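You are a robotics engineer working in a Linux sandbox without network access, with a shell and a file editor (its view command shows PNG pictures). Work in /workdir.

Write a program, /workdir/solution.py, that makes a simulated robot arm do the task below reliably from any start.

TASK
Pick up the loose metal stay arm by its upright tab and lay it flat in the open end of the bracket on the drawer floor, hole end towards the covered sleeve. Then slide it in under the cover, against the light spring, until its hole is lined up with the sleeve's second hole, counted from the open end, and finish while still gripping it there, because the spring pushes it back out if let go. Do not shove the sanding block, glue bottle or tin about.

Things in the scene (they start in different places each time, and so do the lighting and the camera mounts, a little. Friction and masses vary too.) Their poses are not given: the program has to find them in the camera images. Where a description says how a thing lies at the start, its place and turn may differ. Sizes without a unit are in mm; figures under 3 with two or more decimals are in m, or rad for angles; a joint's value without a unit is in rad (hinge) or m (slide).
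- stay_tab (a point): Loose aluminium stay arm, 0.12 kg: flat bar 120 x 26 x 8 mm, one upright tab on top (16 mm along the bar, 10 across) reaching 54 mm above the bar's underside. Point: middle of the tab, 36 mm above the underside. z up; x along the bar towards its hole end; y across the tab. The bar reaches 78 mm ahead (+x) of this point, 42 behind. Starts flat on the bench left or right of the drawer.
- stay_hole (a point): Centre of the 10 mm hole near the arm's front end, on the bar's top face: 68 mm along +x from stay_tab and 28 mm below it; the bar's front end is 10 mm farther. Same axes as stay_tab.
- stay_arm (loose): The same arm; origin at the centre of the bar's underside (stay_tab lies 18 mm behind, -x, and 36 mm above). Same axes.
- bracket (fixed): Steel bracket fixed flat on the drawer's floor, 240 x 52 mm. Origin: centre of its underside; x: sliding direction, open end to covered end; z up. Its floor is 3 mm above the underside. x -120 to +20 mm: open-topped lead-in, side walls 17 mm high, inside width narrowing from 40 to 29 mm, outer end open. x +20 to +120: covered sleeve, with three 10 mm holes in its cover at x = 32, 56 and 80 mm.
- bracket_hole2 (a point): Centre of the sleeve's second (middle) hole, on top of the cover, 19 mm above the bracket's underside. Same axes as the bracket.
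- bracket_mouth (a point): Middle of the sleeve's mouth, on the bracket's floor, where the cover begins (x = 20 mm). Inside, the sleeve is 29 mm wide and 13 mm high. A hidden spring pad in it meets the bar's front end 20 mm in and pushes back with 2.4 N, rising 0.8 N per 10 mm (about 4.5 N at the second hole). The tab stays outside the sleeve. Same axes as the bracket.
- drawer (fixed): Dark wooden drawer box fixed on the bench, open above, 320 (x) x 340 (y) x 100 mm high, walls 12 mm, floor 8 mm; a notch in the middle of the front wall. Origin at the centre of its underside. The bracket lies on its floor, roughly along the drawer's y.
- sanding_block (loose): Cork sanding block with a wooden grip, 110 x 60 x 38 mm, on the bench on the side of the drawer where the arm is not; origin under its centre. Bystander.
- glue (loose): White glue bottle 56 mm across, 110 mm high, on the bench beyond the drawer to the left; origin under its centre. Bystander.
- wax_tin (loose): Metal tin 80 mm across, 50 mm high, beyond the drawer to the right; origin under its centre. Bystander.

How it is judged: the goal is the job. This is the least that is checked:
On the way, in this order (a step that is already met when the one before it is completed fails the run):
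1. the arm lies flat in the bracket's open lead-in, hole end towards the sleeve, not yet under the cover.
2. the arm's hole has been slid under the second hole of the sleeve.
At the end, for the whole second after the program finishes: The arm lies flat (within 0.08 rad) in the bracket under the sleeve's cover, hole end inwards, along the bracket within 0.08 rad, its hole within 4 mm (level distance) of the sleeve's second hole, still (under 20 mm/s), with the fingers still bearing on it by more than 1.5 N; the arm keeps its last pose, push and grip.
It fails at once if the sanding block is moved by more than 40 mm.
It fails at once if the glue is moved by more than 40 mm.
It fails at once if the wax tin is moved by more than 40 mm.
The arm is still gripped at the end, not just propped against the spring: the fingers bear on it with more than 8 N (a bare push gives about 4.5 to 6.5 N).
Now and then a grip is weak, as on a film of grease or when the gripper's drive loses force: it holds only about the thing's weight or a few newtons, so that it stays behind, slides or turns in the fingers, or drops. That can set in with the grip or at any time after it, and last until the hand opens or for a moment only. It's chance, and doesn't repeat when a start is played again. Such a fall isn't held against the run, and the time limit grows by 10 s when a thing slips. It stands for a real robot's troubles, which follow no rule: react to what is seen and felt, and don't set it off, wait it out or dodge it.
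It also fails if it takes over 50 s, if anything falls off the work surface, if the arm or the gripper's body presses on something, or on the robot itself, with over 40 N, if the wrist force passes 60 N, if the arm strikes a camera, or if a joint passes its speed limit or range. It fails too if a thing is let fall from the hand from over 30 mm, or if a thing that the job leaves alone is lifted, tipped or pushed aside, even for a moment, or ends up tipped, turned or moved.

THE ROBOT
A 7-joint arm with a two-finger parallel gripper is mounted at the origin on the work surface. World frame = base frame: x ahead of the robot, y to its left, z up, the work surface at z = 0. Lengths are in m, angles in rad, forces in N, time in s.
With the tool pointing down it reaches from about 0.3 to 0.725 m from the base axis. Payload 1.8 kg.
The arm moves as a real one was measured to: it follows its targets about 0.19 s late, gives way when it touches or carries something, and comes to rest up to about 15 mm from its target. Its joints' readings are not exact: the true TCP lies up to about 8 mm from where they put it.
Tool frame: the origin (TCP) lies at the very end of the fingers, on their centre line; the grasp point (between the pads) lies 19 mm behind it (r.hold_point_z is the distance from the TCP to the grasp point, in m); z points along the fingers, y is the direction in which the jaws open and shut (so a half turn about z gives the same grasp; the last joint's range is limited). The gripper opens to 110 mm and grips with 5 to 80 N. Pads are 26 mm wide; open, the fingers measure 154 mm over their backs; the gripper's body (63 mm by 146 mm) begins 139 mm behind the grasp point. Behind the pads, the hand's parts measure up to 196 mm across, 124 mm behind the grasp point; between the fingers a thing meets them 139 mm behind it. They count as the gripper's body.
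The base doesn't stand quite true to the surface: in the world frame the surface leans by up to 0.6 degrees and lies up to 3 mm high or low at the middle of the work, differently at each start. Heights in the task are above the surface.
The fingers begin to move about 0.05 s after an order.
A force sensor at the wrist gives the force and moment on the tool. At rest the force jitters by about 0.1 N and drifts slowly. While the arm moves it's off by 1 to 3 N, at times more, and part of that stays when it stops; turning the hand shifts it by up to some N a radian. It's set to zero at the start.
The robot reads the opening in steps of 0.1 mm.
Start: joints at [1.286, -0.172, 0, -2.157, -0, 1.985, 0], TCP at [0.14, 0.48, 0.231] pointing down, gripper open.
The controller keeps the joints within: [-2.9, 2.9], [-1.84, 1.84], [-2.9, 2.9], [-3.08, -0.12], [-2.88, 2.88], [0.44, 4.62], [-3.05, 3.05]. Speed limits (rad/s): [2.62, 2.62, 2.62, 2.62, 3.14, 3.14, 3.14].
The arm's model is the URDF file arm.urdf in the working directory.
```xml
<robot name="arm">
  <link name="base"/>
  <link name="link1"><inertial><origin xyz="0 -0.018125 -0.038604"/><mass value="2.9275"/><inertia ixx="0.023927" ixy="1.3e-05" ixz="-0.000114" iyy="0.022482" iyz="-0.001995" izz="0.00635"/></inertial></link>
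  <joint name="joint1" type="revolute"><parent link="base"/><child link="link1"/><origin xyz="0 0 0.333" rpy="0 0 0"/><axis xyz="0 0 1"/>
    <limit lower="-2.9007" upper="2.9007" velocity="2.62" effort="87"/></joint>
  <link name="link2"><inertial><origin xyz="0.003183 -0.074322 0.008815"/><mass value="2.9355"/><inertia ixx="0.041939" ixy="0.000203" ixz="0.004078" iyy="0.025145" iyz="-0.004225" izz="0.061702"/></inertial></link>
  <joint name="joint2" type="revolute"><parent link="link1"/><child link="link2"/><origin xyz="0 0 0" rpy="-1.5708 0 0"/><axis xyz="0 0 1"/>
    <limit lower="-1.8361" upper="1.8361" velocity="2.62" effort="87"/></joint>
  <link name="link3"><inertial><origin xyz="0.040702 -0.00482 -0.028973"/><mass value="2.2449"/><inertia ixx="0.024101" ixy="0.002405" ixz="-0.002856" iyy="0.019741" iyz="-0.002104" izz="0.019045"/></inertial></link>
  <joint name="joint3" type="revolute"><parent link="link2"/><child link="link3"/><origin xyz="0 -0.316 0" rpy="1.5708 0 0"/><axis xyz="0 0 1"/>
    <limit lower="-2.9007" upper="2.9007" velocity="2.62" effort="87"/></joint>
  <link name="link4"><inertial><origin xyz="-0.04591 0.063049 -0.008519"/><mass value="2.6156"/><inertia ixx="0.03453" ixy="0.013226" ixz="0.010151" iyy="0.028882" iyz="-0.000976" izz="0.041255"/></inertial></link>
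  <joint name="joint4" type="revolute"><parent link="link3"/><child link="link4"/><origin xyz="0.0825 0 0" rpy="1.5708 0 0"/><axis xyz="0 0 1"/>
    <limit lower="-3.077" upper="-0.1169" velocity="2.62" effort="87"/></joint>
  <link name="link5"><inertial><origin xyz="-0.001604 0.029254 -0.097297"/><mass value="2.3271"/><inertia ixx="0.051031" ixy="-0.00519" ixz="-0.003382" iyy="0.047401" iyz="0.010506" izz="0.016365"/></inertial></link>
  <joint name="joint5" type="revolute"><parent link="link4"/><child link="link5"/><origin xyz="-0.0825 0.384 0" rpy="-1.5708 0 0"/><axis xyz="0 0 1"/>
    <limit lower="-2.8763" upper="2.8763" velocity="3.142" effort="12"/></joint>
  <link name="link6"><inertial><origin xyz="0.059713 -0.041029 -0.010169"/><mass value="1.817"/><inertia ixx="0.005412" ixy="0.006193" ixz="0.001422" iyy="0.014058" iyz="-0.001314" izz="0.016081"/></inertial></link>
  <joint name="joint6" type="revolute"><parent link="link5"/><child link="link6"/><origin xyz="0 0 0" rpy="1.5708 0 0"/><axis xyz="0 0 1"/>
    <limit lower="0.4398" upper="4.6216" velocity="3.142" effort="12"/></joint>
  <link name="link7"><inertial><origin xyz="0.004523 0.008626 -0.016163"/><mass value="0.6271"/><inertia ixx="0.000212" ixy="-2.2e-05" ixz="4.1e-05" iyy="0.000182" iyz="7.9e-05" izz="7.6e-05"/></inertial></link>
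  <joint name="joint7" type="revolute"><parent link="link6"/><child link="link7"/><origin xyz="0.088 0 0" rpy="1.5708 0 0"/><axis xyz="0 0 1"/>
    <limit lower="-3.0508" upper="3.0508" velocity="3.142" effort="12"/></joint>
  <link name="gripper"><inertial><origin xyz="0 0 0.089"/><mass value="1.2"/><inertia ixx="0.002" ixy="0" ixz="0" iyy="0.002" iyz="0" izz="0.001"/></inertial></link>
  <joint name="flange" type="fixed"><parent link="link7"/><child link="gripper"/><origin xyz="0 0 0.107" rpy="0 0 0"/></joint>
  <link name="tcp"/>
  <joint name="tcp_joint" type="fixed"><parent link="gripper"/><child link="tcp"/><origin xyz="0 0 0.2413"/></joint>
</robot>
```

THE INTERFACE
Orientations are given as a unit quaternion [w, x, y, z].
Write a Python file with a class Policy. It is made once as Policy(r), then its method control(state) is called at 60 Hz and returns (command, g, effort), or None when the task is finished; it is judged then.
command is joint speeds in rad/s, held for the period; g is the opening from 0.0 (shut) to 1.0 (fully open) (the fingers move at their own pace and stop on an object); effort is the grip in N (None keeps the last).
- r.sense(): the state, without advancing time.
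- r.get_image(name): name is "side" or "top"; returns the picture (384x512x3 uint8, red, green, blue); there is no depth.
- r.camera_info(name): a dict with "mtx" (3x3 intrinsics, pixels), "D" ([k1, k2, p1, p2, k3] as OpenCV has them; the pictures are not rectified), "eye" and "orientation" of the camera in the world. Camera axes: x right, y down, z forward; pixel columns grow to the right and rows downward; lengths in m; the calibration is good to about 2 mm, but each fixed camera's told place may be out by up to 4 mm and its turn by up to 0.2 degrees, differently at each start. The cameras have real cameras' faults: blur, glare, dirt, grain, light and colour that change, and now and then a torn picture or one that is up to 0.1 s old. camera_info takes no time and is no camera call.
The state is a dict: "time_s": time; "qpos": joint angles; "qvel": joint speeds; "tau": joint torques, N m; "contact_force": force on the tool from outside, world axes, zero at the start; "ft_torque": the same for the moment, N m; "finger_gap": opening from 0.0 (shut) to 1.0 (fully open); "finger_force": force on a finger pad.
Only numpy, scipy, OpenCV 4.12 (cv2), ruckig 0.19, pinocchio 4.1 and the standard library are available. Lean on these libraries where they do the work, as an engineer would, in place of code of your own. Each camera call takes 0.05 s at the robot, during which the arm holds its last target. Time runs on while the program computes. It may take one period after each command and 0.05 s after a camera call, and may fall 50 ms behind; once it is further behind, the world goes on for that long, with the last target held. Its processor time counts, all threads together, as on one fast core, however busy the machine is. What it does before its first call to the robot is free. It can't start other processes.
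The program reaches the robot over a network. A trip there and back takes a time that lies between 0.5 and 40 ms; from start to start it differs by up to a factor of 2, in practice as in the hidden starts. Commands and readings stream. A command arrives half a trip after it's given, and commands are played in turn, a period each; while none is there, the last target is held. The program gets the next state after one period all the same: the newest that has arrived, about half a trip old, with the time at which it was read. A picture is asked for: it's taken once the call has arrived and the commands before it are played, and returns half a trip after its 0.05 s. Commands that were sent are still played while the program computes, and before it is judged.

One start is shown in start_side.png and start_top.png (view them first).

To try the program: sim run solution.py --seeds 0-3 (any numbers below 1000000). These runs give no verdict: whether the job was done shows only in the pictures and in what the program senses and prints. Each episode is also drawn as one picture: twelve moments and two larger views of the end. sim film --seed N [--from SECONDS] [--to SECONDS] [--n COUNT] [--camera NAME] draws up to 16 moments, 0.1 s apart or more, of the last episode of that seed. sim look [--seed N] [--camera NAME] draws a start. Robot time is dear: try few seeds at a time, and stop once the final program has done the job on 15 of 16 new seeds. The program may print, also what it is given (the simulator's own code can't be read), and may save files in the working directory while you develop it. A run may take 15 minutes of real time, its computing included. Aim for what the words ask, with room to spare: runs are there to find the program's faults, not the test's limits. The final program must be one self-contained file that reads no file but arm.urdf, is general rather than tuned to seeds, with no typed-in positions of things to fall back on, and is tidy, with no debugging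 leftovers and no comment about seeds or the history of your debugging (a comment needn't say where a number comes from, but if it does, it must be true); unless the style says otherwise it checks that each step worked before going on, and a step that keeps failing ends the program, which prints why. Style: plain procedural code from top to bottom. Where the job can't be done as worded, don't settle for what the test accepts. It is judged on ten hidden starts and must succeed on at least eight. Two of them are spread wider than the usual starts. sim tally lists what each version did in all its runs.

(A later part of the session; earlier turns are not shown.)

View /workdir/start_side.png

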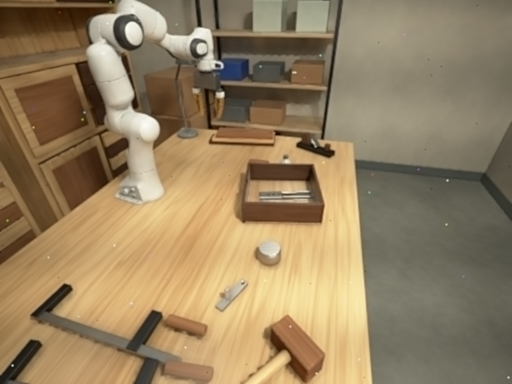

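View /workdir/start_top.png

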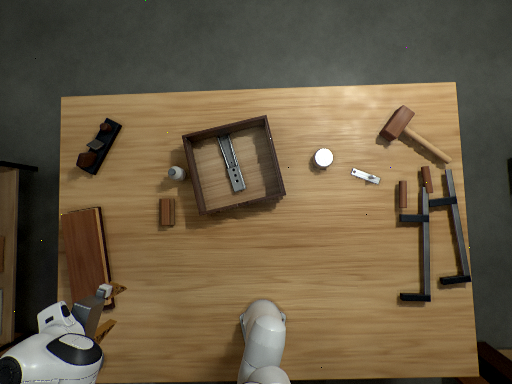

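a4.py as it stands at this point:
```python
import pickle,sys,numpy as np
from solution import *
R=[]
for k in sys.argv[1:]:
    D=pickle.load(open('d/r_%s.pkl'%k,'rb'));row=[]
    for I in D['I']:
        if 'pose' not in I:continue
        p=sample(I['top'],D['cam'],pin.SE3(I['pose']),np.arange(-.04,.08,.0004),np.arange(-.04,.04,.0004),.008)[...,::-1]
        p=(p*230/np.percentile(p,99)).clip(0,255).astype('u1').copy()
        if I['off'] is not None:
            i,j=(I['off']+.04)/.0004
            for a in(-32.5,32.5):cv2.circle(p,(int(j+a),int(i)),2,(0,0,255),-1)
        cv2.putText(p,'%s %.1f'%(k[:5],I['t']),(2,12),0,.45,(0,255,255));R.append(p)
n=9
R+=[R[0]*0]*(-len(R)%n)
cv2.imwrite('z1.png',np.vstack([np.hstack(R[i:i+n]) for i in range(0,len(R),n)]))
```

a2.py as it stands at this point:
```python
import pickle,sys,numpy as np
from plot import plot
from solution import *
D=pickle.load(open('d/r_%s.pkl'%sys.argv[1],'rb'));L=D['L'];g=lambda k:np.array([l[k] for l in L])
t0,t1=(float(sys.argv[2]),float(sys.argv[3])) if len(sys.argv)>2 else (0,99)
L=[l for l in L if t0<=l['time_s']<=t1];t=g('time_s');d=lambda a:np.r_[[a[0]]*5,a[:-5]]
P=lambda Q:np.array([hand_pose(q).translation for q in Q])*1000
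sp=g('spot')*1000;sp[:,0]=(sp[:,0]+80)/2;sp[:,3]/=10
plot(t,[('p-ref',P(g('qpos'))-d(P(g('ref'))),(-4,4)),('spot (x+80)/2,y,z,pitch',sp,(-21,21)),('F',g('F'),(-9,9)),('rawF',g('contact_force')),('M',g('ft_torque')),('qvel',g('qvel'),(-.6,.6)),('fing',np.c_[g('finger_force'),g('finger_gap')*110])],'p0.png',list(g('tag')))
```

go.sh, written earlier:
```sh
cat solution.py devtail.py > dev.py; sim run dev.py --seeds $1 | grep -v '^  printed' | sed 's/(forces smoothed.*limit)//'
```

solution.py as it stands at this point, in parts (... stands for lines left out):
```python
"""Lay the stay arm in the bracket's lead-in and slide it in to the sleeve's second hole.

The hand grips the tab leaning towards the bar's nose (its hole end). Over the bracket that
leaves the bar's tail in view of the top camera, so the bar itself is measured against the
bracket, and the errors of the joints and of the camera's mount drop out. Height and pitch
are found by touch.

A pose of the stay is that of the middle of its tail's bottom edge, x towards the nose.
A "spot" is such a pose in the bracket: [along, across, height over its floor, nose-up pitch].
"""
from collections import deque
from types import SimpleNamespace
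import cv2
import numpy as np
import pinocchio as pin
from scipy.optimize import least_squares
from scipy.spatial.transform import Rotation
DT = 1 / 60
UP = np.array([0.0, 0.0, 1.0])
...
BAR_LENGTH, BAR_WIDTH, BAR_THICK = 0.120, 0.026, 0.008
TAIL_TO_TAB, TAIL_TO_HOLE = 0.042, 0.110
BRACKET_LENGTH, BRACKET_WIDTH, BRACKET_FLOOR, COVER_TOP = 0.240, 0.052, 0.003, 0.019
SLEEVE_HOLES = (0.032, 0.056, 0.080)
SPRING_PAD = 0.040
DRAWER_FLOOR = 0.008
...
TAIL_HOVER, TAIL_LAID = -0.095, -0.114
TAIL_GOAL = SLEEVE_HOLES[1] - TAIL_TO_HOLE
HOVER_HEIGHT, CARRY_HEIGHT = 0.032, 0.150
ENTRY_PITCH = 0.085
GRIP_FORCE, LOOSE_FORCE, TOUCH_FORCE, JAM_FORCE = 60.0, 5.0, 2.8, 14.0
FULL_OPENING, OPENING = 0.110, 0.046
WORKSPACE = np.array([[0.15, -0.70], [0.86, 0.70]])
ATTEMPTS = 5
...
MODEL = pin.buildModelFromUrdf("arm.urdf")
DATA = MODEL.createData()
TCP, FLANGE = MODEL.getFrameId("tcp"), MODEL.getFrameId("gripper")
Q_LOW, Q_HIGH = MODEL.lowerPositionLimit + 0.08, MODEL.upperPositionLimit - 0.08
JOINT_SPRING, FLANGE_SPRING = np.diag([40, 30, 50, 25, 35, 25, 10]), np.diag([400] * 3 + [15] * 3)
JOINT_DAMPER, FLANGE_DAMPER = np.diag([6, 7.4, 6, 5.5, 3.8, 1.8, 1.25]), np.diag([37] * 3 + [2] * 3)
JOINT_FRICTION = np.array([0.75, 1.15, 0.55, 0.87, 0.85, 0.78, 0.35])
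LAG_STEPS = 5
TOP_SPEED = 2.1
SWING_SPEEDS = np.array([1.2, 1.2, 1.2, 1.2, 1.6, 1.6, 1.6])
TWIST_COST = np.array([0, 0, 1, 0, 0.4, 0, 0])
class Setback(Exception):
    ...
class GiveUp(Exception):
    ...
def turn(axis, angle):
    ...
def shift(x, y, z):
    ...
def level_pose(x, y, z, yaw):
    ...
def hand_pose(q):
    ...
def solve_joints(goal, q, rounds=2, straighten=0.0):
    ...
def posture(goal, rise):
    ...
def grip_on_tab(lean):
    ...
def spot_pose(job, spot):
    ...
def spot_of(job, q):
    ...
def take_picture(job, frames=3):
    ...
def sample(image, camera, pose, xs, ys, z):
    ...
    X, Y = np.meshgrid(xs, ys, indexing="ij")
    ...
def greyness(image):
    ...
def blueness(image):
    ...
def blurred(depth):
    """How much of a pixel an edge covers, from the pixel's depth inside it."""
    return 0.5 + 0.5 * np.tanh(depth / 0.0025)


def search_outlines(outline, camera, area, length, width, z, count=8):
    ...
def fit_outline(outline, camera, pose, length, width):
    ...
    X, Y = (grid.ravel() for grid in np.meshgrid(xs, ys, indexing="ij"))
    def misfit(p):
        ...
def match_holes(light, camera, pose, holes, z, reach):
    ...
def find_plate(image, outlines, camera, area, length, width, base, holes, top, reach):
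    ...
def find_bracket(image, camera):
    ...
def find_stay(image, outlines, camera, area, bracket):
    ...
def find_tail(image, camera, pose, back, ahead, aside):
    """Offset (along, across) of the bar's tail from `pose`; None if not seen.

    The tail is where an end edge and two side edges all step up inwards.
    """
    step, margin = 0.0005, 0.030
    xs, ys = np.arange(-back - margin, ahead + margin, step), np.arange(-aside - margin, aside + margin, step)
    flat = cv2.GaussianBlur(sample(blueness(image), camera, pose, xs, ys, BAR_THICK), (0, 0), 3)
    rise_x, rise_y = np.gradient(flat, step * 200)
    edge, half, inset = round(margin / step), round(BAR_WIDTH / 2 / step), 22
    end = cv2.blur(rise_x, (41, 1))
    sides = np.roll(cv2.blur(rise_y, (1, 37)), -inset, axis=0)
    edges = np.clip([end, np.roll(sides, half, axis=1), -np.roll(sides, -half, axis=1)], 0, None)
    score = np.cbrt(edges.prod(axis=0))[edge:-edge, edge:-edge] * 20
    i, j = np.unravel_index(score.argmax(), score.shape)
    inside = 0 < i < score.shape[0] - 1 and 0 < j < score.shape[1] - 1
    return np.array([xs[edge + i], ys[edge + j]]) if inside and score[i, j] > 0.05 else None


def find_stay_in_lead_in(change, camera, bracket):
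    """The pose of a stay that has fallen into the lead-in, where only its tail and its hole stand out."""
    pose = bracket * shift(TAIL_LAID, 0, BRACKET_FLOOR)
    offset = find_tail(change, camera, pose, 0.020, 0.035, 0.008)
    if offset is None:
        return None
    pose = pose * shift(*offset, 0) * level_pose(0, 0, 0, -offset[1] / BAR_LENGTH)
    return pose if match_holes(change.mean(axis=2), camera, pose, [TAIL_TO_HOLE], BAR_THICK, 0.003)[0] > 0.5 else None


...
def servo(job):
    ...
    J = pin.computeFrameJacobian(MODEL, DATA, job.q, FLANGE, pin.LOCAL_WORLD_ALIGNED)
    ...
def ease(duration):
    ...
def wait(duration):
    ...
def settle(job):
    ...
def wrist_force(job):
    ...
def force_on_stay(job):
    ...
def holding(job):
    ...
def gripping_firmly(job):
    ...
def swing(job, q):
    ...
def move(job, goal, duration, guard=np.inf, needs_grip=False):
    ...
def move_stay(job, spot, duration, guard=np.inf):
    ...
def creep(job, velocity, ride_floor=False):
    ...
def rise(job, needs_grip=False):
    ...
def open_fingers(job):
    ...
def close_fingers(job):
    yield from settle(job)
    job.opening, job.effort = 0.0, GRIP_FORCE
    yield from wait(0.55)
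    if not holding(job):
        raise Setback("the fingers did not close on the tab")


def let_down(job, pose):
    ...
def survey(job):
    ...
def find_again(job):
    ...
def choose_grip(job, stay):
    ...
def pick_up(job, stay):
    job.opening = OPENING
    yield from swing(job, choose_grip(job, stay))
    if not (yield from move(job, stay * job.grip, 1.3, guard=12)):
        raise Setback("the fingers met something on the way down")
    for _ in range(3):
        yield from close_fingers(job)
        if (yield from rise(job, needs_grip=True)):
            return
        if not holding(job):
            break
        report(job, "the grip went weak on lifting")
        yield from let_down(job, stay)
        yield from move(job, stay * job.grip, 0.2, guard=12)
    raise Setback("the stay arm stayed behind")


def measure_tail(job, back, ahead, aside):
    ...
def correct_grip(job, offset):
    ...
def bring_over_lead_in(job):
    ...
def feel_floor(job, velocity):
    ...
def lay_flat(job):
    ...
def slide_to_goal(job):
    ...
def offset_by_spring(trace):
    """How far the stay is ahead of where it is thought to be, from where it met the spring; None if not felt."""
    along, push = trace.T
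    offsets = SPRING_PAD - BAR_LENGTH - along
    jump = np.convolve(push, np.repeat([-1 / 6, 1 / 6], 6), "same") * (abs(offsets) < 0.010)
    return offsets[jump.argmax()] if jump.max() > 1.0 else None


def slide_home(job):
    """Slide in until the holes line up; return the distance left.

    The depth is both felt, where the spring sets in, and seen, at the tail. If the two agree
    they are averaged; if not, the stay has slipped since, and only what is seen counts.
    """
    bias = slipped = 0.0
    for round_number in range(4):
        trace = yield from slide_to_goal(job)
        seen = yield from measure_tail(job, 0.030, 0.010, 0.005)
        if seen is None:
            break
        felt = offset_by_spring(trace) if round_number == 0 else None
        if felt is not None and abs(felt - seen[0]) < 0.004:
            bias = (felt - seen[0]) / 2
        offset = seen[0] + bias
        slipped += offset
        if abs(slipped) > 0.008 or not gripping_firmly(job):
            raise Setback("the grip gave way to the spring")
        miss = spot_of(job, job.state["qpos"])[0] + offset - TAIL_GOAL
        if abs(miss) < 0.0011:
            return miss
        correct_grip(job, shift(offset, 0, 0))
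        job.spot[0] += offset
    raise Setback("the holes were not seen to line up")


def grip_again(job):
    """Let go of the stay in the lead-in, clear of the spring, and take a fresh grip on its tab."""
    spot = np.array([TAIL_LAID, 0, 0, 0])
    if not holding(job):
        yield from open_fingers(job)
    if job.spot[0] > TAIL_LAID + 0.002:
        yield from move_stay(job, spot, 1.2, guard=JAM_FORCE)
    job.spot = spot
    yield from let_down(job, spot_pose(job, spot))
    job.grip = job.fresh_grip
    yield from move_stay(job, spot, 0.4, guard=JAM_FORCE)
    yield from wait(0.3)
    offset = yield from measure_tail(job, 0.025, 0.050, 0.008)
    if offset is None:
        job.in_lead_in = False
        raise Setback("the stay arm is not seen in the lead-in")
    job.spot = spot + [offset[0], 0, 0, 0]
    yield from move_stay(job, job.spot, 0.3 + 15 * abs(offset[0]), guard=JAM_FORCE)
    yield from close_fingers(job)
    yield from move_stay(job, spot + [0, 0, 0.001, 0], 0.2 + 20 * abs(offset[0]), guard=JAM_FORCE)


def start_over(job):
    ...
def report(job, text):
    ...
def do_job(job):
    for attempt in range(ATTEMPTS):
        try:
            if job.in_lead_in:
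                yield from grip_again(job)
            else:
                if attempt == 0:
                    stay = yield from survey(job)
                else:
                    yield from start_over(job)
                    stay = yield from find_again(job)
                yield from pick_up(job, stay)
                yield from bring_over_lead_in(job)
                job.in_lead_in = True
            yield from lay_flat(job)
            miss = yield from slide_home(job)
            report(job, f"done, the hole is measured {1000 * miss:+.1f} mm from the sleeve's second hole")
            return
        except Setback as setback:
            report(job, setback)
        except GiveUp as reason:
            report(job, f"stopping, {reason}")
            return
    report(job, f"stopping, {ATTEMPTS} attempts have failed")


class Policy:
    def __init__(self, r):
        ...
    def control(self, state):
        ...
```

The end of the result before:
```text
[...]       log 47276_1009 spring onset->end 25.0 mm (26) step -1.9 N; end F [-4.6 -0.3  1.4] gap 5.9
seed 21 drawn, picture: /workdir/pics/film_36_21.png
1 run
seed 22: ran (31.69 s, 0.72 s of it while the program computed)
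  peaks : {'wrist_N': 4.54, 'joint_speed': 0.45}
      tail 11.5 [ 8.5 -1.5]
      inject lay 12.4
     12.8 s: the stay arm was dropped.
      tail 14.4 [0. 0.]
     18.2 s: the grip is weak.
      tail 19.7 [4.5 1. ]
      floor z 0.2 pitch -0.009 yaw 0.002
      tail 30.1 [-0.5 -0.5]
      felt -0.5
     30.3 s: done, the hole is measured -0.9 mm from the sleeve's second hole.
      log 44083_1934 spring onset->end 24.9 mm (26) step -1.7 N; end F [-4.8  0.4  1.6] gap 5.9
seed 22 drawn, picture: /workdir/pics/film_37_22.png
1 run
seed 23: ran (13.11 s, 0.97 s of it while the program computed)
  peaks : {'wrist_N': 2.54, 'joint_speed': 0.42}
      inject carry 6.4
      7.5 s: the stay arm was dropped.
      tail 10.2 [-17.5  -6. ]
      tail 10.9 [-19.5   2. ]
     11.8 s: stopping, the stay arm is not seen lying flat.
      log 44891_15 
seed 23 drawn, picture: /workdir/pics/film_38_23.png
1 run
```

```bash
cd /workdir; python3 - <<'E'
from solution import *
import pickle
for k in('44441_2895','45527_1318','44891_15'):
    D=pickle.load(open('d/r_%s.pkl'%k,'rb'));I=[i['top'] for i in D['I'] if 'pose' not in i or i['args']==(.02,.035,.008)];cam=D['cam'];b=pin.SE3(D['br'])
    for im in I[1:]:
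        ch=128*(im+10)/(I[0]+10);pose=b*shift(TAIL_LAID,0,.003);o=find_tail(ch,cam,pose,.02,.035,.008)
        if o is not None:print(k,o,match_holes(ch.mean(2),cam,pose*shift(*o,0)*level_pose(0,0,0,-o[1]/.12),[.11],.008,.003))
cv2.imwrite('z1.png',np.hstack([cv2.resize(i[70:280,100:420,::-1],None,fx=2.5,fy=2.5,interpolation=cv2.INTER_CUBIC) for i in(I[0],I[-1])]).clip(0,255).astype('u1'))
E
```

View /workdir/z1.png

```text
44441_2895 [-0.0045  0.0035] (np.float32(0.6170301), np.float64(0.003))
44441_2895 [-0.0175  0.004 ] (np.float32(0.37097526), np.float64(-0.003))
45527_1318 [0.006 0.004] (np.float32(0.85020894), np.float64(0.001))
44891_15 [-0.0175 -0.006 ] (np.float32(0.31949398), np.float64(0.003))
44891_15 [-0.0195  0.002 ] (np.float32(0.41060725), np.float64(0.003))
```

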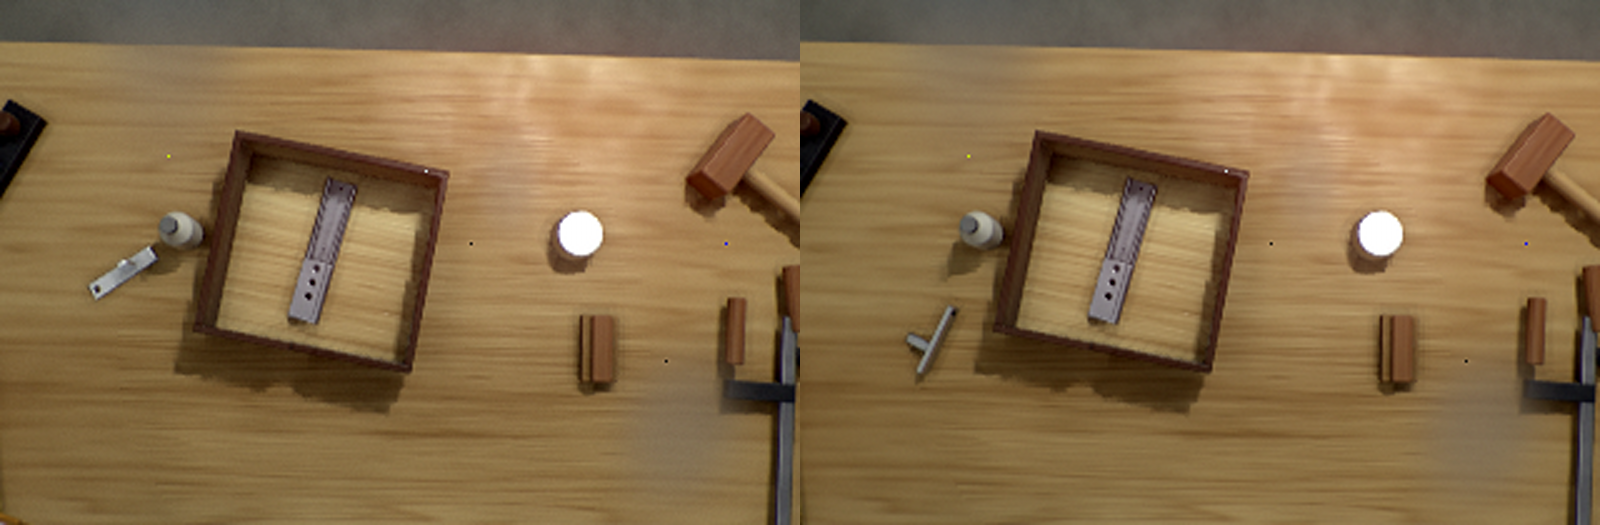

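```bash
cd /workdir; python3 - <<'E'
s=open('solution.py').read()
def rep(a,b):
    global s
    assert a in s,a
    s=s.replace(a,b)
rep('''    return pose if match_holes(change.mean(axis=2), camera, pose, [TAIL_TO_HOLE], BAR_THICK, 0.003)[0] > 0.5 else None
''','''    hole_score, _ = match_holes(change.mean(axis=2), camera, pose, [TAIL_TO_HOLE], BAR_THICK, 0.003)
    return pose if hole_score > 0.7 else None
''')
rep('''    """Slide in until the holes line up; return the distance left.
''','''    """Slide in until the holes line up.
''')
rep('''            return miss
''','''            agreement = f"touch and sight differ by {2000 * abs(bias):.1f} mm" if agreed else "by sight alone"
            report(job, f"done, the hole is {1000 * miss:+.1f} mm from the sleeve's second hole ({agreement})")
            return
''')
rep("bias = slipped = 0.0","agreed, bias, slipped = False, 0.0, 0.0")
rep("            bias = (felt - seen[0]) / 2","            agreed, bias = True, (felt - seen[0]) / 2")
rep('''            miss = yield from slide_home(job)
            report(job, f"done, the hole is measured {1000 * miss:+.1f} mm from the sleeve's second hole")
''','''            yield from slide_home(job)
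''')
rep('''    rise_x, rise_y = np.gradient(flat, step * 200)''','''    rise_x, rise_y = np.gradient(flat, step / 0.005)''')
rep("[edge:-edge, edge:-edge] * 20","[edge:-edge, edge:-edge]")
rep("score[i, j] > 0.05","score[i, j] > 0.0025")
rep('''    return 0.5 + 0.5 * np.tanh''','''    return 0.5 + 0.5 * np.tanh''')
rep('''is thought to be, from where it met the spring; None if not felt."""''','''is thought to be, by where it met the spring; None if not felt."""''')
rep("are found by touch.","are found by touch, and the spring's onset gives a second measure of the depth.")
open('solution.py','w').write(s)
E
python3 - <<'E'
import sys;sys.path.insert(0,'/workdir')
import re,pickle,glob,numpy as np
src=open('/workdir/solution.py').read().replace("    inside = 0 < i","    SC.append(score[i,j])\n    inside = 0 < i")
G={'SC':[]};exec(src,G);pin=G['pin']
T=[];E=[]
for f in glob.glob('/workdir/d/r_*.pkl'):
    D=pickle.load(open(f,'rb'))
    for I in D['I']:
        if 'pose' in I and I['args']!=(.02,.035,.008):
            G['find_tail'](I['top'],D['cam'],pin.SE3(I['pose']),*I['args']);T.append(G['SC'][-1])
            if G['find_tail'](D['I'][0]['top'],D['cam'],pin.SE3(I['pose']),*I['args']) is not None:E.append(G['SC'][-1])
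print(len(T),'true',np.sort(T)[:10].round(3));print(len(E),'empty',np.sort(E).round(3))
E
awk 'length>120' solution.py; sed -n 1,60p solution.py
```

```text
59 true [0.272 0.281 0.348 0.354 0.416 0.419 0.434 0.443 0.456 0.484]
50 empty [0.056 0.059 0.06  0.061 0.065 0.065 0.068 0.068 0.081 0.082 0.086 0.088
 0.088 0.088 0.091 0.092 0.093 0.094 0.105 0.105 0.105 0.105 0.127 0.13
 0.13  0.141 0.164 0.165 0.167 0.168 0.173 0.175 0.19  0.208 0.208 0.211
 0.212 0.227 0.253 0.253 0.254 0.254 0.264 0.27  0.27  0.309 0.337 0.349
 0.382 0.415]
"""Lay the stay arm in the bracket's lead-in and slide it in to the sleeve's second hole.

The hand grips the tab leaning towards the bar's nose (its hole end). Over the bracket that
leaves the bar's tail in view of the top camera, so the bar itself is measured against the
bracket, and the errors of the joints and of the camera's mount drop out. Height and pitch
are found by touch, and the spring's onset gives a second measure of the depth.

A pose of the stay is that of the middle of its tail's bottom edge, x towards the nose.
A "spot" is such a pose in the bracket: [along, across, height over its floor, nose-up pitch].
"""
from collections import deque
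from types import SimpleNamespace

import cv2
import numpy as np
import pinocchio as pin
from scipy.optimize import least_squares
from scipy.spatial.transform import Rotation

DT = 1 / 60
UP = np.array([0.0, 0.0, 1.0])

# The things.
BAR_LENGTH, BAR_WIDTH, BAR_THICK = 0.120, 0.026, 0.008
TAIL_TO_TAB, TAIL_TO_HOLE = 0.042, 0.110
BRACKET_LENGTH, BRACKET_WIDTH, BRACKET_FLOOR, COVER_TOP = 0.240, 0.052, 0.003, 0.019
SLEEVE_HOLES = (0.032, 0.056, 0.080)
SPRING_PAD = 0.040
DRAWER_FLOOR = 0.008

# The job.
TAIL_HOVER, TAIL_LAID = -0.095, -0.114
TAIL_GOAL = SLEEVE_HOLES[1] - TAIL_TO_HOLE
HOVER_HEIGHT, CARRY_HEIGHT = 0.032, 0.150
ENTRY_PITCH = 0.085
GRIP_FORCE, LOOSE_FORCE, TOUCH_FORCE, JAM_FORCE = 60.0, 5.0, 2.8, 14.0
FULL_OPENING, OPENING = 0.110, 0.046
WORKSPACE = np.array([[0.15, -0.70], [0.86, 0.70]])
ATTEMPTS = 5

# The arm. Its spring, damping and friction figures were fitted to its logged motion.
MODEL = pin.buildModelFromUrdf("arm.urdf")
DATA = MODEL.createData()
TCP, FLANGE = MODEL.getFrameId("tcp"), MODEL.getFrameId("gripper")
Q_LOW, Q_HIGH = MODEL.lowerPositionLimit + 0.08, MODEL.upperPositionLimit - 0.08
JOINT_SPRING, FLANGE_SPRING = np.diag([40, 30, 50, 25, 35, 25, 10]), np.diag([400] * 3 + [15] * 3)
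JOINT_DAMPER, FLANGE_DAMPER = np.diag([6, 7.4, 6, 5.5, 3.8, 1.8, 1.25]), np.diag([37] * 3 + [2] * 3)
JOINT_FRICTION = np.array([0.75, 1.15, 0.55, 0.87, 0.85, 0.78, 0.35])
LAG_STEPS = 5
TOP_SPEED = 2.1
SWING_SPEEDS = np.array([1.2, 1.2, 1.2, 1.2, 1.6, 1.6, 1.6])
TWIST_COST = np.array([0, 0, 1, 0, 0.4, 0, 0])


class Setback(Exception):
    """A step did not work, and the job can be taken up again."""


class GiveUp(Exception):
    """The job cannot go on."""
```

```bash
cd /workdir; sed -i 's/score\[i, j\] > 0.0025/score[i, j] > 0.12/' solution.py; cat > t6.py <<'E'
import re,pickle,glob,numpy as np,cv2
src=open('/workdir/solution.py').read().replace("    inside = 0 < i","    SC.append(score)\n    inside = 0 < i")
G={'SC':[]};exec(src,G);pin=G['pin'];R=[]
for f in glob.glob('/workdir/d/r_*.pkl'):
    D=pickle.load(open(f,'rb'))
    for I in D['I']:
        if 'pose' in I and I['args']!=(.02,.035,.008):
            G['find_tail'](I['top'],D['cam'],pin.SE3(I['pose']),*I['args']);s=G['SC'][-1].astype('f4');i,j=np.unravel_index(s.argmax(),s.shape)
            pk=s*(s==cv2.dilate(s,np.ones((7,7))));pk[max(0,i-4):i+5,max(0,j-4):j+5]=0;a,b=np.unravel_index(pk.argmax(),s.shape)
            R.append((round(float(pk.max()/s.max()),2),round(float(s.max()),2),int(a-i)/2,int(b-j)/2,f[-15:],round(I['t'],1),I['args']))
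for r in sorted(R)[::-1][:10]:print(r)
E
python3 t6.py
```

```text
(0.91, 0.57, 57.5, -1.0, 'r_46668_976.pkl', 15.1, (0.025, 0.05, 0.008))
(0.78, 0.92, 13.0, 0.0, '_44083_1934.pkl', 14.4, (0.025, 0.05, 0.008))
(0.67, 0.52, -9.5, -0.5, 'r_45605_895.pkl', 13.2, (0.022, 0.018, 0.018))
(0.57, 1.12, 12.0, -0.5, '_44083_1934.pkl', 19.7, (0.025, 0.05, 0.008))
(0.57, 0.67, -19.5, 15.0, '_43432_1637.pkl', 9.7, (0.022, 0.018, 0.018))
(0.53, 0.66, -11.0, 0.5, '_47276_1009.pkl', 22.2, (0.022, 0.018, 0.018))
(0.49, 1.23, -23.5, 0.0, '/r_46637_85.pkl', 10.1, (0.022, 0.018, 0.018))
(0.48, 0.8, 3.0, 10.0, '_44083_1934.pkl', 11.5, (0.022, 0.018, 0.018))
(0.46, 1.54, 44.0, -2.0, '/r_46637_85.pkl', 17.2, (0.025, 0.05, 0.008))
(0.46, 0.35, -12.5, 0.0, 'r_44745_874.pkl', 20.2, (0.03, 0.01, 0.005))
```

```bash
cd /workdir; python3 - <<'E'
s=open('solution.py').read()
def rep(a,b):
    global s
    assert a in s,a
    s=s.replace(a,b)
rep('''    if not holding(job):
        yield from open_fingers(job)
    if job.spot[0] > TAIL_LAID + 0.002:
''','''    advanced = job.spot[0] > TAIL_LAID + 0.002
    left_at_spring = advanced and not gripping_firmly(job)
    if not holding(job):
        yield from open_fingers(job)
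    if advanced:
''')
rep("measure_tail(job, 0.025, 0.050, 0.008)","measure_tail(job, 0.020, 0.046 if left_at_spring else 0.025, 0.008)")
open('solution.py','w').write(s)
E
sim run solution.py --seeds 1000-1007 | grep -v '^  printed' | sed 's/(forces smoothed.*limit)//'
```

```text
seed 1000: ran (20.97 s, 0.59 s of it while the program computed)
  peaks : {'wrist_N': 4.5, 'joint_speed': 0.43}
     19.7 s: done, the hole is -0.2 mm from the sleeve's second hole (touch and sight differ by 0.6 mm).
seed 1001: ran (22.82 s, 1.31 s of it while the program computed)
  peaks : {'wrist_N': 4.53, 'joint_speed': 0.4}
     21.5 s: done, the hole is +1.0 mm from the sleeve's second hole (touch and sight differ by 0.0 mm).
seed 1002: ran (23.69 s, 0.64 s of it while the program computed)
  peaks : {'wrist_N': 4.55, 'joint_speed': 0.39}
      5.7 s: the grip went weak on lifting.
      7.4 s: the grip went weak on lifting.
     22.4 s: done, the hole is -0.6 mm from the sleeve's second hole (touch and sight differ by 1.6 mm).
seed 1003: ran (20.87 s, 0.58 s of it while the program computed)
  peaks : {'wrist_N': 4.52, 'joint_speed': 0.41}
     19.6 s: done, the hole is -0.8 mm from the sleeve's second hole (touch and sight differ by 3.1 mm).
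seed 1004: ran (20.98 s, 0.65 s of it while the program computed)
  peaks : {'wrist_N': 4.54, 'joint_speed': 0.43}
     19.7 s: done, the hole is +0.1 mm from the sleeve's second hole (touch and sight differ by 0.2 mm).
seed 1005: ran (20.98 s, 0.66 s of it while the program computed)
  peaks : {'wrist_N': 4.5, 'joint_speed': 0.38}
     19.7 s: done, the hole is +0.5 mm from the sleeve's second hole (touch and sight differ by 1.3 mm).
seed 1006: ran (19.62 s, 0.61 s of it while the program computed)
  peaks : {'wrist_N': 4.65, 'joint_speed': 0.41}
     18.3 s: done, the hole is +1.0 mm from the sleeve's second hole (touch and sight differ by 1.2 mm).
seed 1007: ran (21.21 s, 0.68 s of it while the program computed)
  peaks : {'wrist_N': 4.84, 'joint_speed': 0.43}
     19.9 s: done, the hole is -0.1 mm from the sleeve's second hole (touch and sight differ by 0.4 mm).
seed 1000 drawn, picture: /workdir/pics/film_46_1000.png
seed 1001 drawn, picture: /workdir/pics/film_46_1001.png
seed 1002 drawn, picture: /workdir/pics/film_46_1002.png
seed 1003 drawn, picture: /workdir/pics/film_46_1003.png
seed 1004 drawn, picture: /workdir/pics/film_46_1004.png
seed 1005 drawn, picture: /workdir/pics/film_46_1005.png
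seed 1006 drawn, picture: /workdir/pics/film_46_1006.png
seed 1007 drawn, picture: /workdir/pics/film_46_1007.png
8 run
```

```bash
cd /workdir; sim run solution.py --seeds 1008-1015 | grep -v '^  printed' | sed 's/(forces smoothed.*limit)//'; sim tally | tail -22
python3 - <<'E'
import cv2,glob,numpy as np
R=[]
for s in range(1000,1016):
    a=cv2.imread(glob.glob('pics/film_*_%d.png'%s)[0]);t=a[675+140:675+300,220:380];u=a[675+170:675+290,850:1010]
    R.append(cv2.resize(np.vstack([t,u]),None,fx=1.5,fy=1.5,interpolation=cv2.INTER_CUBIC))
cv2.imwrite('z1.png',np.vstack([np.hstack(R[:8]),np.hstack(R[8:])]))
E
```

View /workdir/z1.png

```text
seed 1008: ran (21.26 s, 0.62 s of it while the program computed)
  peaks : {'wrist_N': 4.6, 'joint_speed': 0.42}
     20.0 s: done, the hole is +0.1 mm from the sleeve's second hole (touch and sight differ by 2.2 mm).
seed 1009: ran (20.52 s, 0.65 s of it while the program computed)
  peaks : {'wrist_N': 4.64, 'joint_speed': 0.41}
     19.2 s: done, the hole is +0.4 mm from the sleeve's second hole (touch and sight differ by 0.4 mm).
seed 1010: ran (27.89 s, 0.65 s of it while the program computed)
  peaks : {'wrist_N': 4.56, 'joint_speed': 0.42}
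      4.8 s: the grip went weak on lifting.
     13.8 s: the grip is weak.
     26.6 s: done, the hole is +0.2 mm from the sleeve's second hole (touch and sight differ by 0.1 mm).
seed 1011: ran (22.27 s, 0.68 s of it while the program computed)
  peaks : {'wrist_N': 4.58, 'joint_speed': 0.44}
     21.0 s: done, the hole is +0.8 mm from the sleeve's second hole (touch and sight differ by 0.4 mm).
seed 1012: ran (66.88 s, 0.66 s of it while the program computed)
  peaks : {'wrist_N': 4.73, 'joint_speed': 0.43}
     14.3 s: the stay arm has moved in the fingers (-0.03 rad, +13 mm).
     29.2 s: the holes were not seen to line up.
     35.6 s: the grip is weak.
     50.2 s: the holes were not seen to line up.
     65.6 s: the holes were not seen to line up.
     65.6 s: stopping, 5 attempts have failed.
seed 1013: ran (20.3 s, 0.55 s of it while the program computed)
  peaks : {'wrist_N': 4.55, 'joint_speed': 0.41}
     19.0 s: done, the hole is -1.0 mm from the sleeve's second hole (touch and sight differ by 2.6 mm).
seed 1014: ran (20.56 s, 0.61 s of it while the program computed)
  peaks : {'wrist_N': 4.47, 'joint_speed': 0.4}
     19.3 s: done, the hole is -0.3 mm from the sleeve's second hole (touch and sight differ by 0.5 mm).
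seed 1015: ran (19.62 s, 0.59 s of it while the program computed)
  peaks : {'wrist_N': 4.55, 'joint_speed': 0.41}
     18.3 s: done, the hole is +0.4 mm from the sleeve's second hole (touch and sight differ by 1.7 mm).
seed 1008 drawn, picture: /workdir/pics/film_54_1008.png
seed 1009 drawn, picture: /workdir/pics/film_54_1009.png
seed 1010 drawn, picture: /workdir/pics/film_54_1010.png
seed 1011 drawn, picture: /workdir/pics/film_54_1011.png
seed 1012 drawn, picture: /workdir/pics/film_54_1012.png
seed 1013 drawn, picture: /workdir/pics/film_54_1013.png
seed 1014 drawn, picture: /workdir/pics/film_54_1014.png
seed 1015 drawn, picture: /workdir/pics/film_54_1015.png
8 run
versions 1-4: 15 runs
version 5, dev.py: 6 runs, on seeds 2-7; peak wrist force 5 N, highest fall 0 mm, largest shift of a thing to be left alone 0 mm
version 6, dev.py: 8 runs, on seeds 8-15; peak wrist force 5 N, highest fall 0 mm, largest shift of a thing to be left alone 0 mm
version 7, dev_carry.py: 1 runs, on seeds 16; peak wrist force 3 N, highest fall 109 mm, largest shift of a thing to be left alone 0 mm
version 8, dev_hover.py: 1 runs, on seeds 17; peak wrist force 10 N, highest fall 7 mm, largest shift of a thing to be left alone 0 mm
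version 9, dev_slide.py: 1 runs, on seeds 18; peak wrist force 4 N, highest fall 0 mm, largest shift of a thing to be left alone 0 mm
version 10, dev_hidden.py: 1 runs, on seeds 19; peak wrist force 4 N, highest fall 0 mm, largest shift of a thing to be left alone 0 mm
version 11, dev_carry2.py: 1 runs, on seeds 20; peak wrist force 3 N, highest fall 87 mm, largest shift of a thing to be left alone 0 mm
version 12, dev_carry2.py: 1 runs, on seeds 20; peak wrist force 4 N, highest fall 99 mm, largest shift of a thing to be left alone 0 mm
version 13, dev_rise.py: 1 runs, on seeds 21; peak wrist force 5 N, highest fall 31 mm, largest shift of a thing to be left alone 0 mm
version 14, dev_lay.py: 1 runs, on seeds 22; peak wrist force 4 N, highest fall 2 mm, largest shift of a thing to be left alone 0 mm
version 15, dev_carry.py: 1 runs, on seeds 23; peak wrist force 2 N, highest fall 22 mm, largest shift of a thing to be left alone 1 mm
version 16, solution.py as it stands: 16 runs, on seeds 1000-1015; peak wrist force 5 N, highest fall 0 mm, largest shift of a thing to be left alone 0 mm
```

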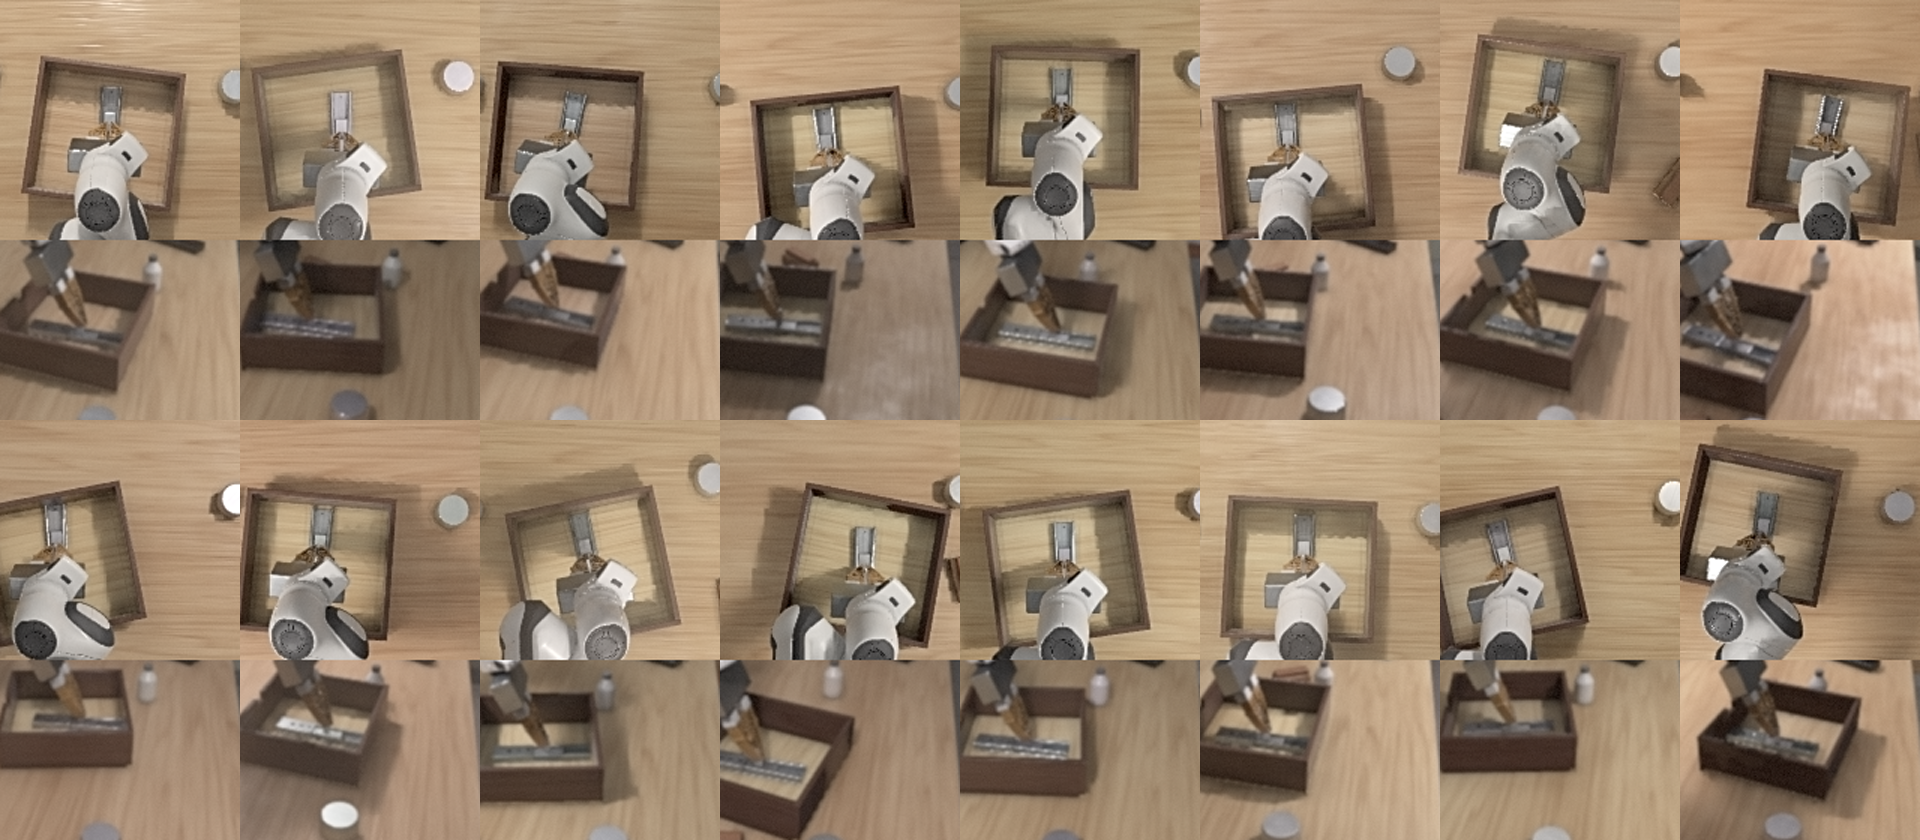

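```bash
cd /workdir; sh go.sh 1012 | tee o.txt; k=$(grep -o 'log [0-9_]*' o.txt | cut -d' ' -f2); python3 a4.py $k; python3 a2.py $k 8 32
```

View /workdir/z1.png

```text
seed 1012: ran (20.82 s, 0.62 s of it while the program computed)
  peaks : {'wrist_N': 4.45, 'joint_speed': 0.43}
      tail 10.3 [2.5 0. ]
      floor z 2.3 pitch -0.003 yaw 0.000
      tail 18.5 [-1.5  0.5]
      felt -2.2
      tail 19.2 [1.5 0.5]
     19.5 s: done, the hole is +1.0 mm from the sleeve's second hole (touch and sight differ by 0.7 mm).
      log 44933_248 spring onset->end 25.5 mm (26) step -2.0 N; end F [-4.5 -0.2  0.9] gap 7.6
seed 1012 drawn, picture: /workdir/pics/film_55_1012.png
1 run
```

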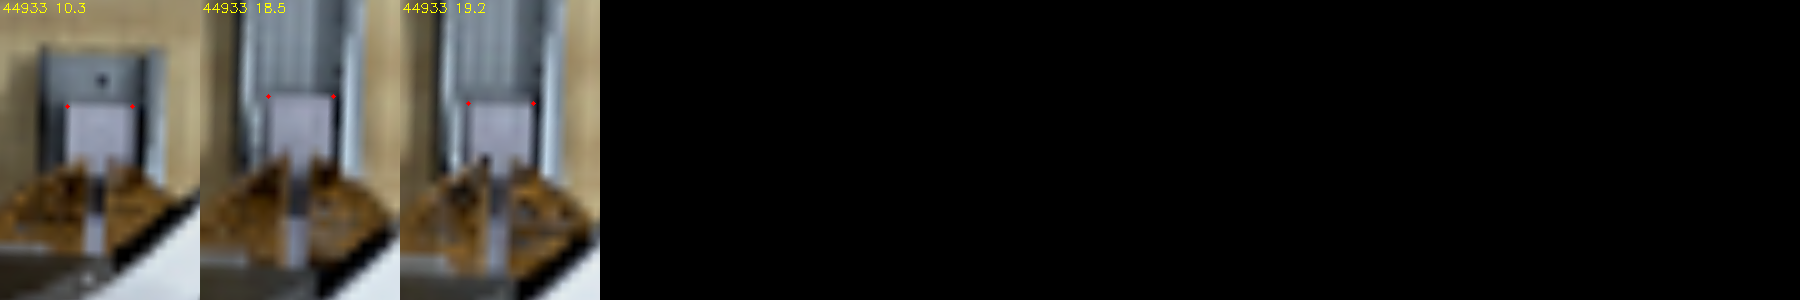

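```bash
cd /workdir; python3 - <<'E'
s=open('solution.py').read()
a=s.index('def slide_home');b=s.index('def grip_again')
s=s[:a]+'''def slide_home(job):
    """Slide in until the holes line up.

    The depth is felt where the spring sets in, and seen at the tail to about half a pixel. Readings
    that agree are averaged; a sighting that does not means the stay has slipped, and replaces them.
    """
    felt = offset_by_spring((yield from slide_to_goal(job)))
    readings = np.array([] if felt is None else [felt])
    corrected = 0.0
    for _ in range(4):
        seen = yield from measure_tail(job, 0.030, 0.010, 0.005)
        if seen is None:
            break
        agrees = readings.size > 0 and abs(seen[0] - readings.mean()) < 0.0042
        readings = np.append(readings if agrees else [], seen[0])
        offset = readings.mean()
        corrected += offset
        if abs(corrected) > 0.008 or not gripping_firmly(job):
            raise Setback("the grip gave way to the spring")
        miss = spot_of(job, job.state["qpos"])[0] + offset - TAIL_GOAL
        if abs(miss) < 0.0012:
            report(job, f"done, the hole is {1000 * miss:+.1f} mm from the sleeve's second hole, "
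                        f"by {readings.size} reading(s) within {1000 * np.ptp(readings):.1f} mm")
            return
        correct_grip(job, shift(offset, 0, 0))
        job.spot[0] += offset
        readings -= offset
        yield from slide_to_goal(job)
    raise Setback("the holes were not seen to line up")


'''+s[b:]
open('solution.py','w').write(s)
E
sim run solution.py --seeds 2000-2007 | grep -v '^  printed\|drawn' | sed 's/(forces smoothed.*limit)//'
```

```text
seed 2000: ran (22.49 s, 0.6 s of it while the program computed)
  peaks : {'wrist_N': 4.59, 'joint_speed': 0.43}
      5.2 s: the grip went weak on lifting.
     21.2 s: done, the hole is -0.9 mm from the sleeve's second hole, by 2 reading(s) within 0.6 mm.
seed 2001: ran (22.03 s, 0.62 s of it while the program computed)
  peaks : {'wrist_N': 4.91, 'joint_speed': 0.45}
     20.7 s: done, the hole is -0.8 mm from the sleeve's second hole, by 2 reading(s) within 0.4 mm.
seed 2002: ran (21.05 s, 0.57 s of it while the program computed)
  peaks : {'wrist_N': 4.36, 'joint_speed': 0.44}
     19.8 s: done, the hole is -0.9 mm from the sleeve's second hole, by 2 reading(s) within 0.7 mm.
seed 2003: ran (23.14 s, 0.61 s of it while the program computed)
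  peaks : {'wrist_N': 4.93, 'joint_speed': 0.45}
     21.8 s: done, the hole is -0.5 mm from the sleeve's second hole, by 3 reading(s) within 3.8 mm.
seed 2004: ran (20.77 s, 0.62 s of it while the program computed)
  peaks : {'wrist_N': 4.78, 'joint_speed': 0.39}
     19.5 s: done, the hole is -0.0 mm from the sleeve's second hole, by 3 reading(s) within 1.6 mm.
seed 2005: ran (22.24 s, 0.64 s of it while the program computed)
  peaks : {'wrist_N': 4.62, 'joint_speed': 0.43}
     20.9 s: done, the hole is +0.2 mm from the sleeve's second hole, by 3 reading(s) within 0.8 mm.
seed 2006: ran (20.6 s, 0.55 s of it while the program computed)
  peaks : {'wrist_N': 4.42, 'joint_speed': 0.4}
     19.3 s: done, the hole is -0.2 mm from the sleeve's second hole, by 3 reading(s) within 1.2 mm.
seed 2007: ran (21.11 s, 0.57 s of it while the program computed)
  peaks : {'wrist_N': 4.51, 'joint_speed': 0.41}
     19.8 s: done, the hole is -0.1 mm from the sleeve's second hole, by 3 reading(s) within 0.7 mm.
8 run
```

```bash
cd /workdir; sim run solution.py --seeds 2008-2015 | grep -v '^  printed\|drawn' | sed 's/(forces smoothed.*limit)//'; sim tally | tail -3
python3 - <<'E'
import cv2,glob,numpy as np
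R=[]
for s in range(2000,2016):
    a=cv2.imread(glob.glob('pics/film_*_%d.png'%s)[0]);t=a[675+140:675+300,220:380];u=a[675+170:675+290,850:1010]
    R.append(cv2.resize(np.vstack([t,u]),None,fx=1.5,fy=1.5,interpolation=cv2.INTER_CUBIC))
cv2.imwrite('z1.png',np.vstack([np.hstack(R[:8]),np.hstack(R[8:])]))
E
grep -n -i 'seed\|pickle\|debug\|open(' solution.py; wc -l solution.py
```

View /workdir/z1.png

```text
seed 2008: ran (19.85 s, 0.62 s of it while the program computed)
  peaks : {'wrist_N': 4.55, 'joint_speed': 0.38}
     18.6 s: done, the hole is +0.1 mm from the sleeve's second hole, by 3 reading(s) within 1.1 mm.
seed 2009: ran (21.52 s, 0.64 s of it while the program computed)
  peaks : {'wrist_N': 4.6, 'joint_speed': 0.44}
     20.2 s: done, the hole is +0.0 mm from the sleeve's second hole, by 2 reading(s) within 0.2 mm.
seed 2010: ran (22.91 s, 0.64 s of it while the program computed)
  peaks : {'wrist_N': 4.71, 'joint_speed': 0.44}
     21.6 s: done, the hole is +0.6 mm from the sleeve's second hole, by 3 reading(s) within 1.1 mm.
seed 2011: ran (24.47 s, 0.62 s of it while the program computed)
  peaks : {'wrist_N': 4.69, 'joint_speed': 0.44}
      5.4 s: the grip went weak on lifting.
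     23.2 s: done, the hole is +0.1 mm from the sleeve's second hole, by 3 reading(s) within 0.9 mm.
seed 2012: ran (20.99 s, 0.59 s of it while the program computed)
  peaks : {'wrist_N': 4.3, 'joint_speed': 0.43}
     19.7 s: done, the hole is -1.1 mm from the sleeve's second hole, by 2 reading(s) within 3.2 mm.
seed 2013: ran (21.72 s, 0.72 s of it while the program computed)
  peaks : {'wrist_N': 4.72, 'joint_speed': 0.44}
     20.4 s: done, the hole is +0.2 mm from the sleeve's second hole, by 3 reading(s) within 2.2 mm.
seed 2014: ran (20.84 s, 0.6 s of it while the program computed)
  peaks : {'wrist_N': 4.53, 'joint_speed': 0.4}
     19.5 s: done, the hole is -0.3 mm from the sleeve's second hole, by 3 reading(s) within 1.8 mm.
seed 2015: ran (20.24 s, 0.63 s of it while the program computed)
  peaks : {'wrist_N': 4.52, 'joint_speed': 0.4}
     18.9 s: done, the hole is -0.7 mm from the sleeve's second hole, by 2 reading(s) within 0.6 mm.
8 run
version 16, solution.py: 16 runs, on seeds 1000-1015; peak wrist force 5 N, highest fall 0 mm, largest shift of a thing to be left alone 0 mm
version 17, dev.py: 1 runs, on seeds 1012; peak wrist force 4 N, highest fall 0 mm, largest shift of a thing to be left alone 0 mm
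version 18, solution.py as it stands: 16 runs, on seeds 2000-2015; peak wrist force 5 N, highest fall 0 mm, largest shift of a thing to be left alone 0 mm
718 solution.py
```

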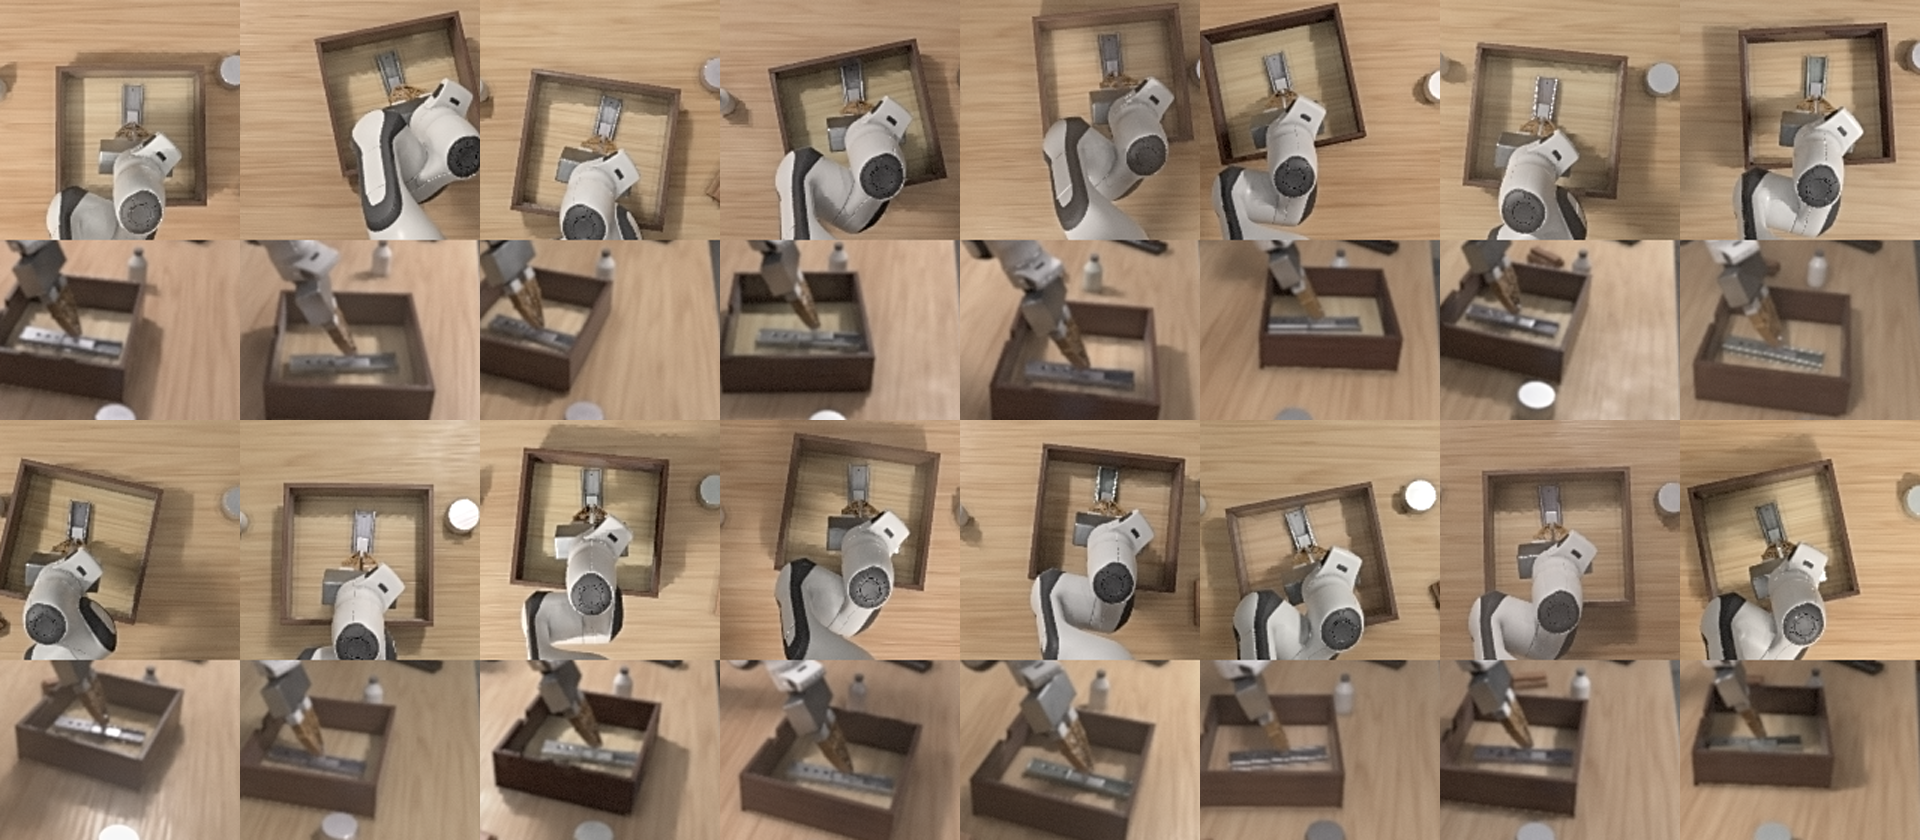

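```bash
cd /workdir; mkdir -p scratch; for f in *.py *.sh *.txt z?.png p?.png d; do [ "$f" != solution.py ] && mv "$f" scratch/; done; rm -rf __pycache__; ls; sim tally | tail -1
```

```text
arm.urdf
pics
scratch
solution.py
start_side.png
start_top.png
version 18, solution.py as it stands: 16 runs, on seeds 2000-2015; peak wrist force 5 N, highest fall 0 mm, largest shift of a thing to be left alone 0 mm
```

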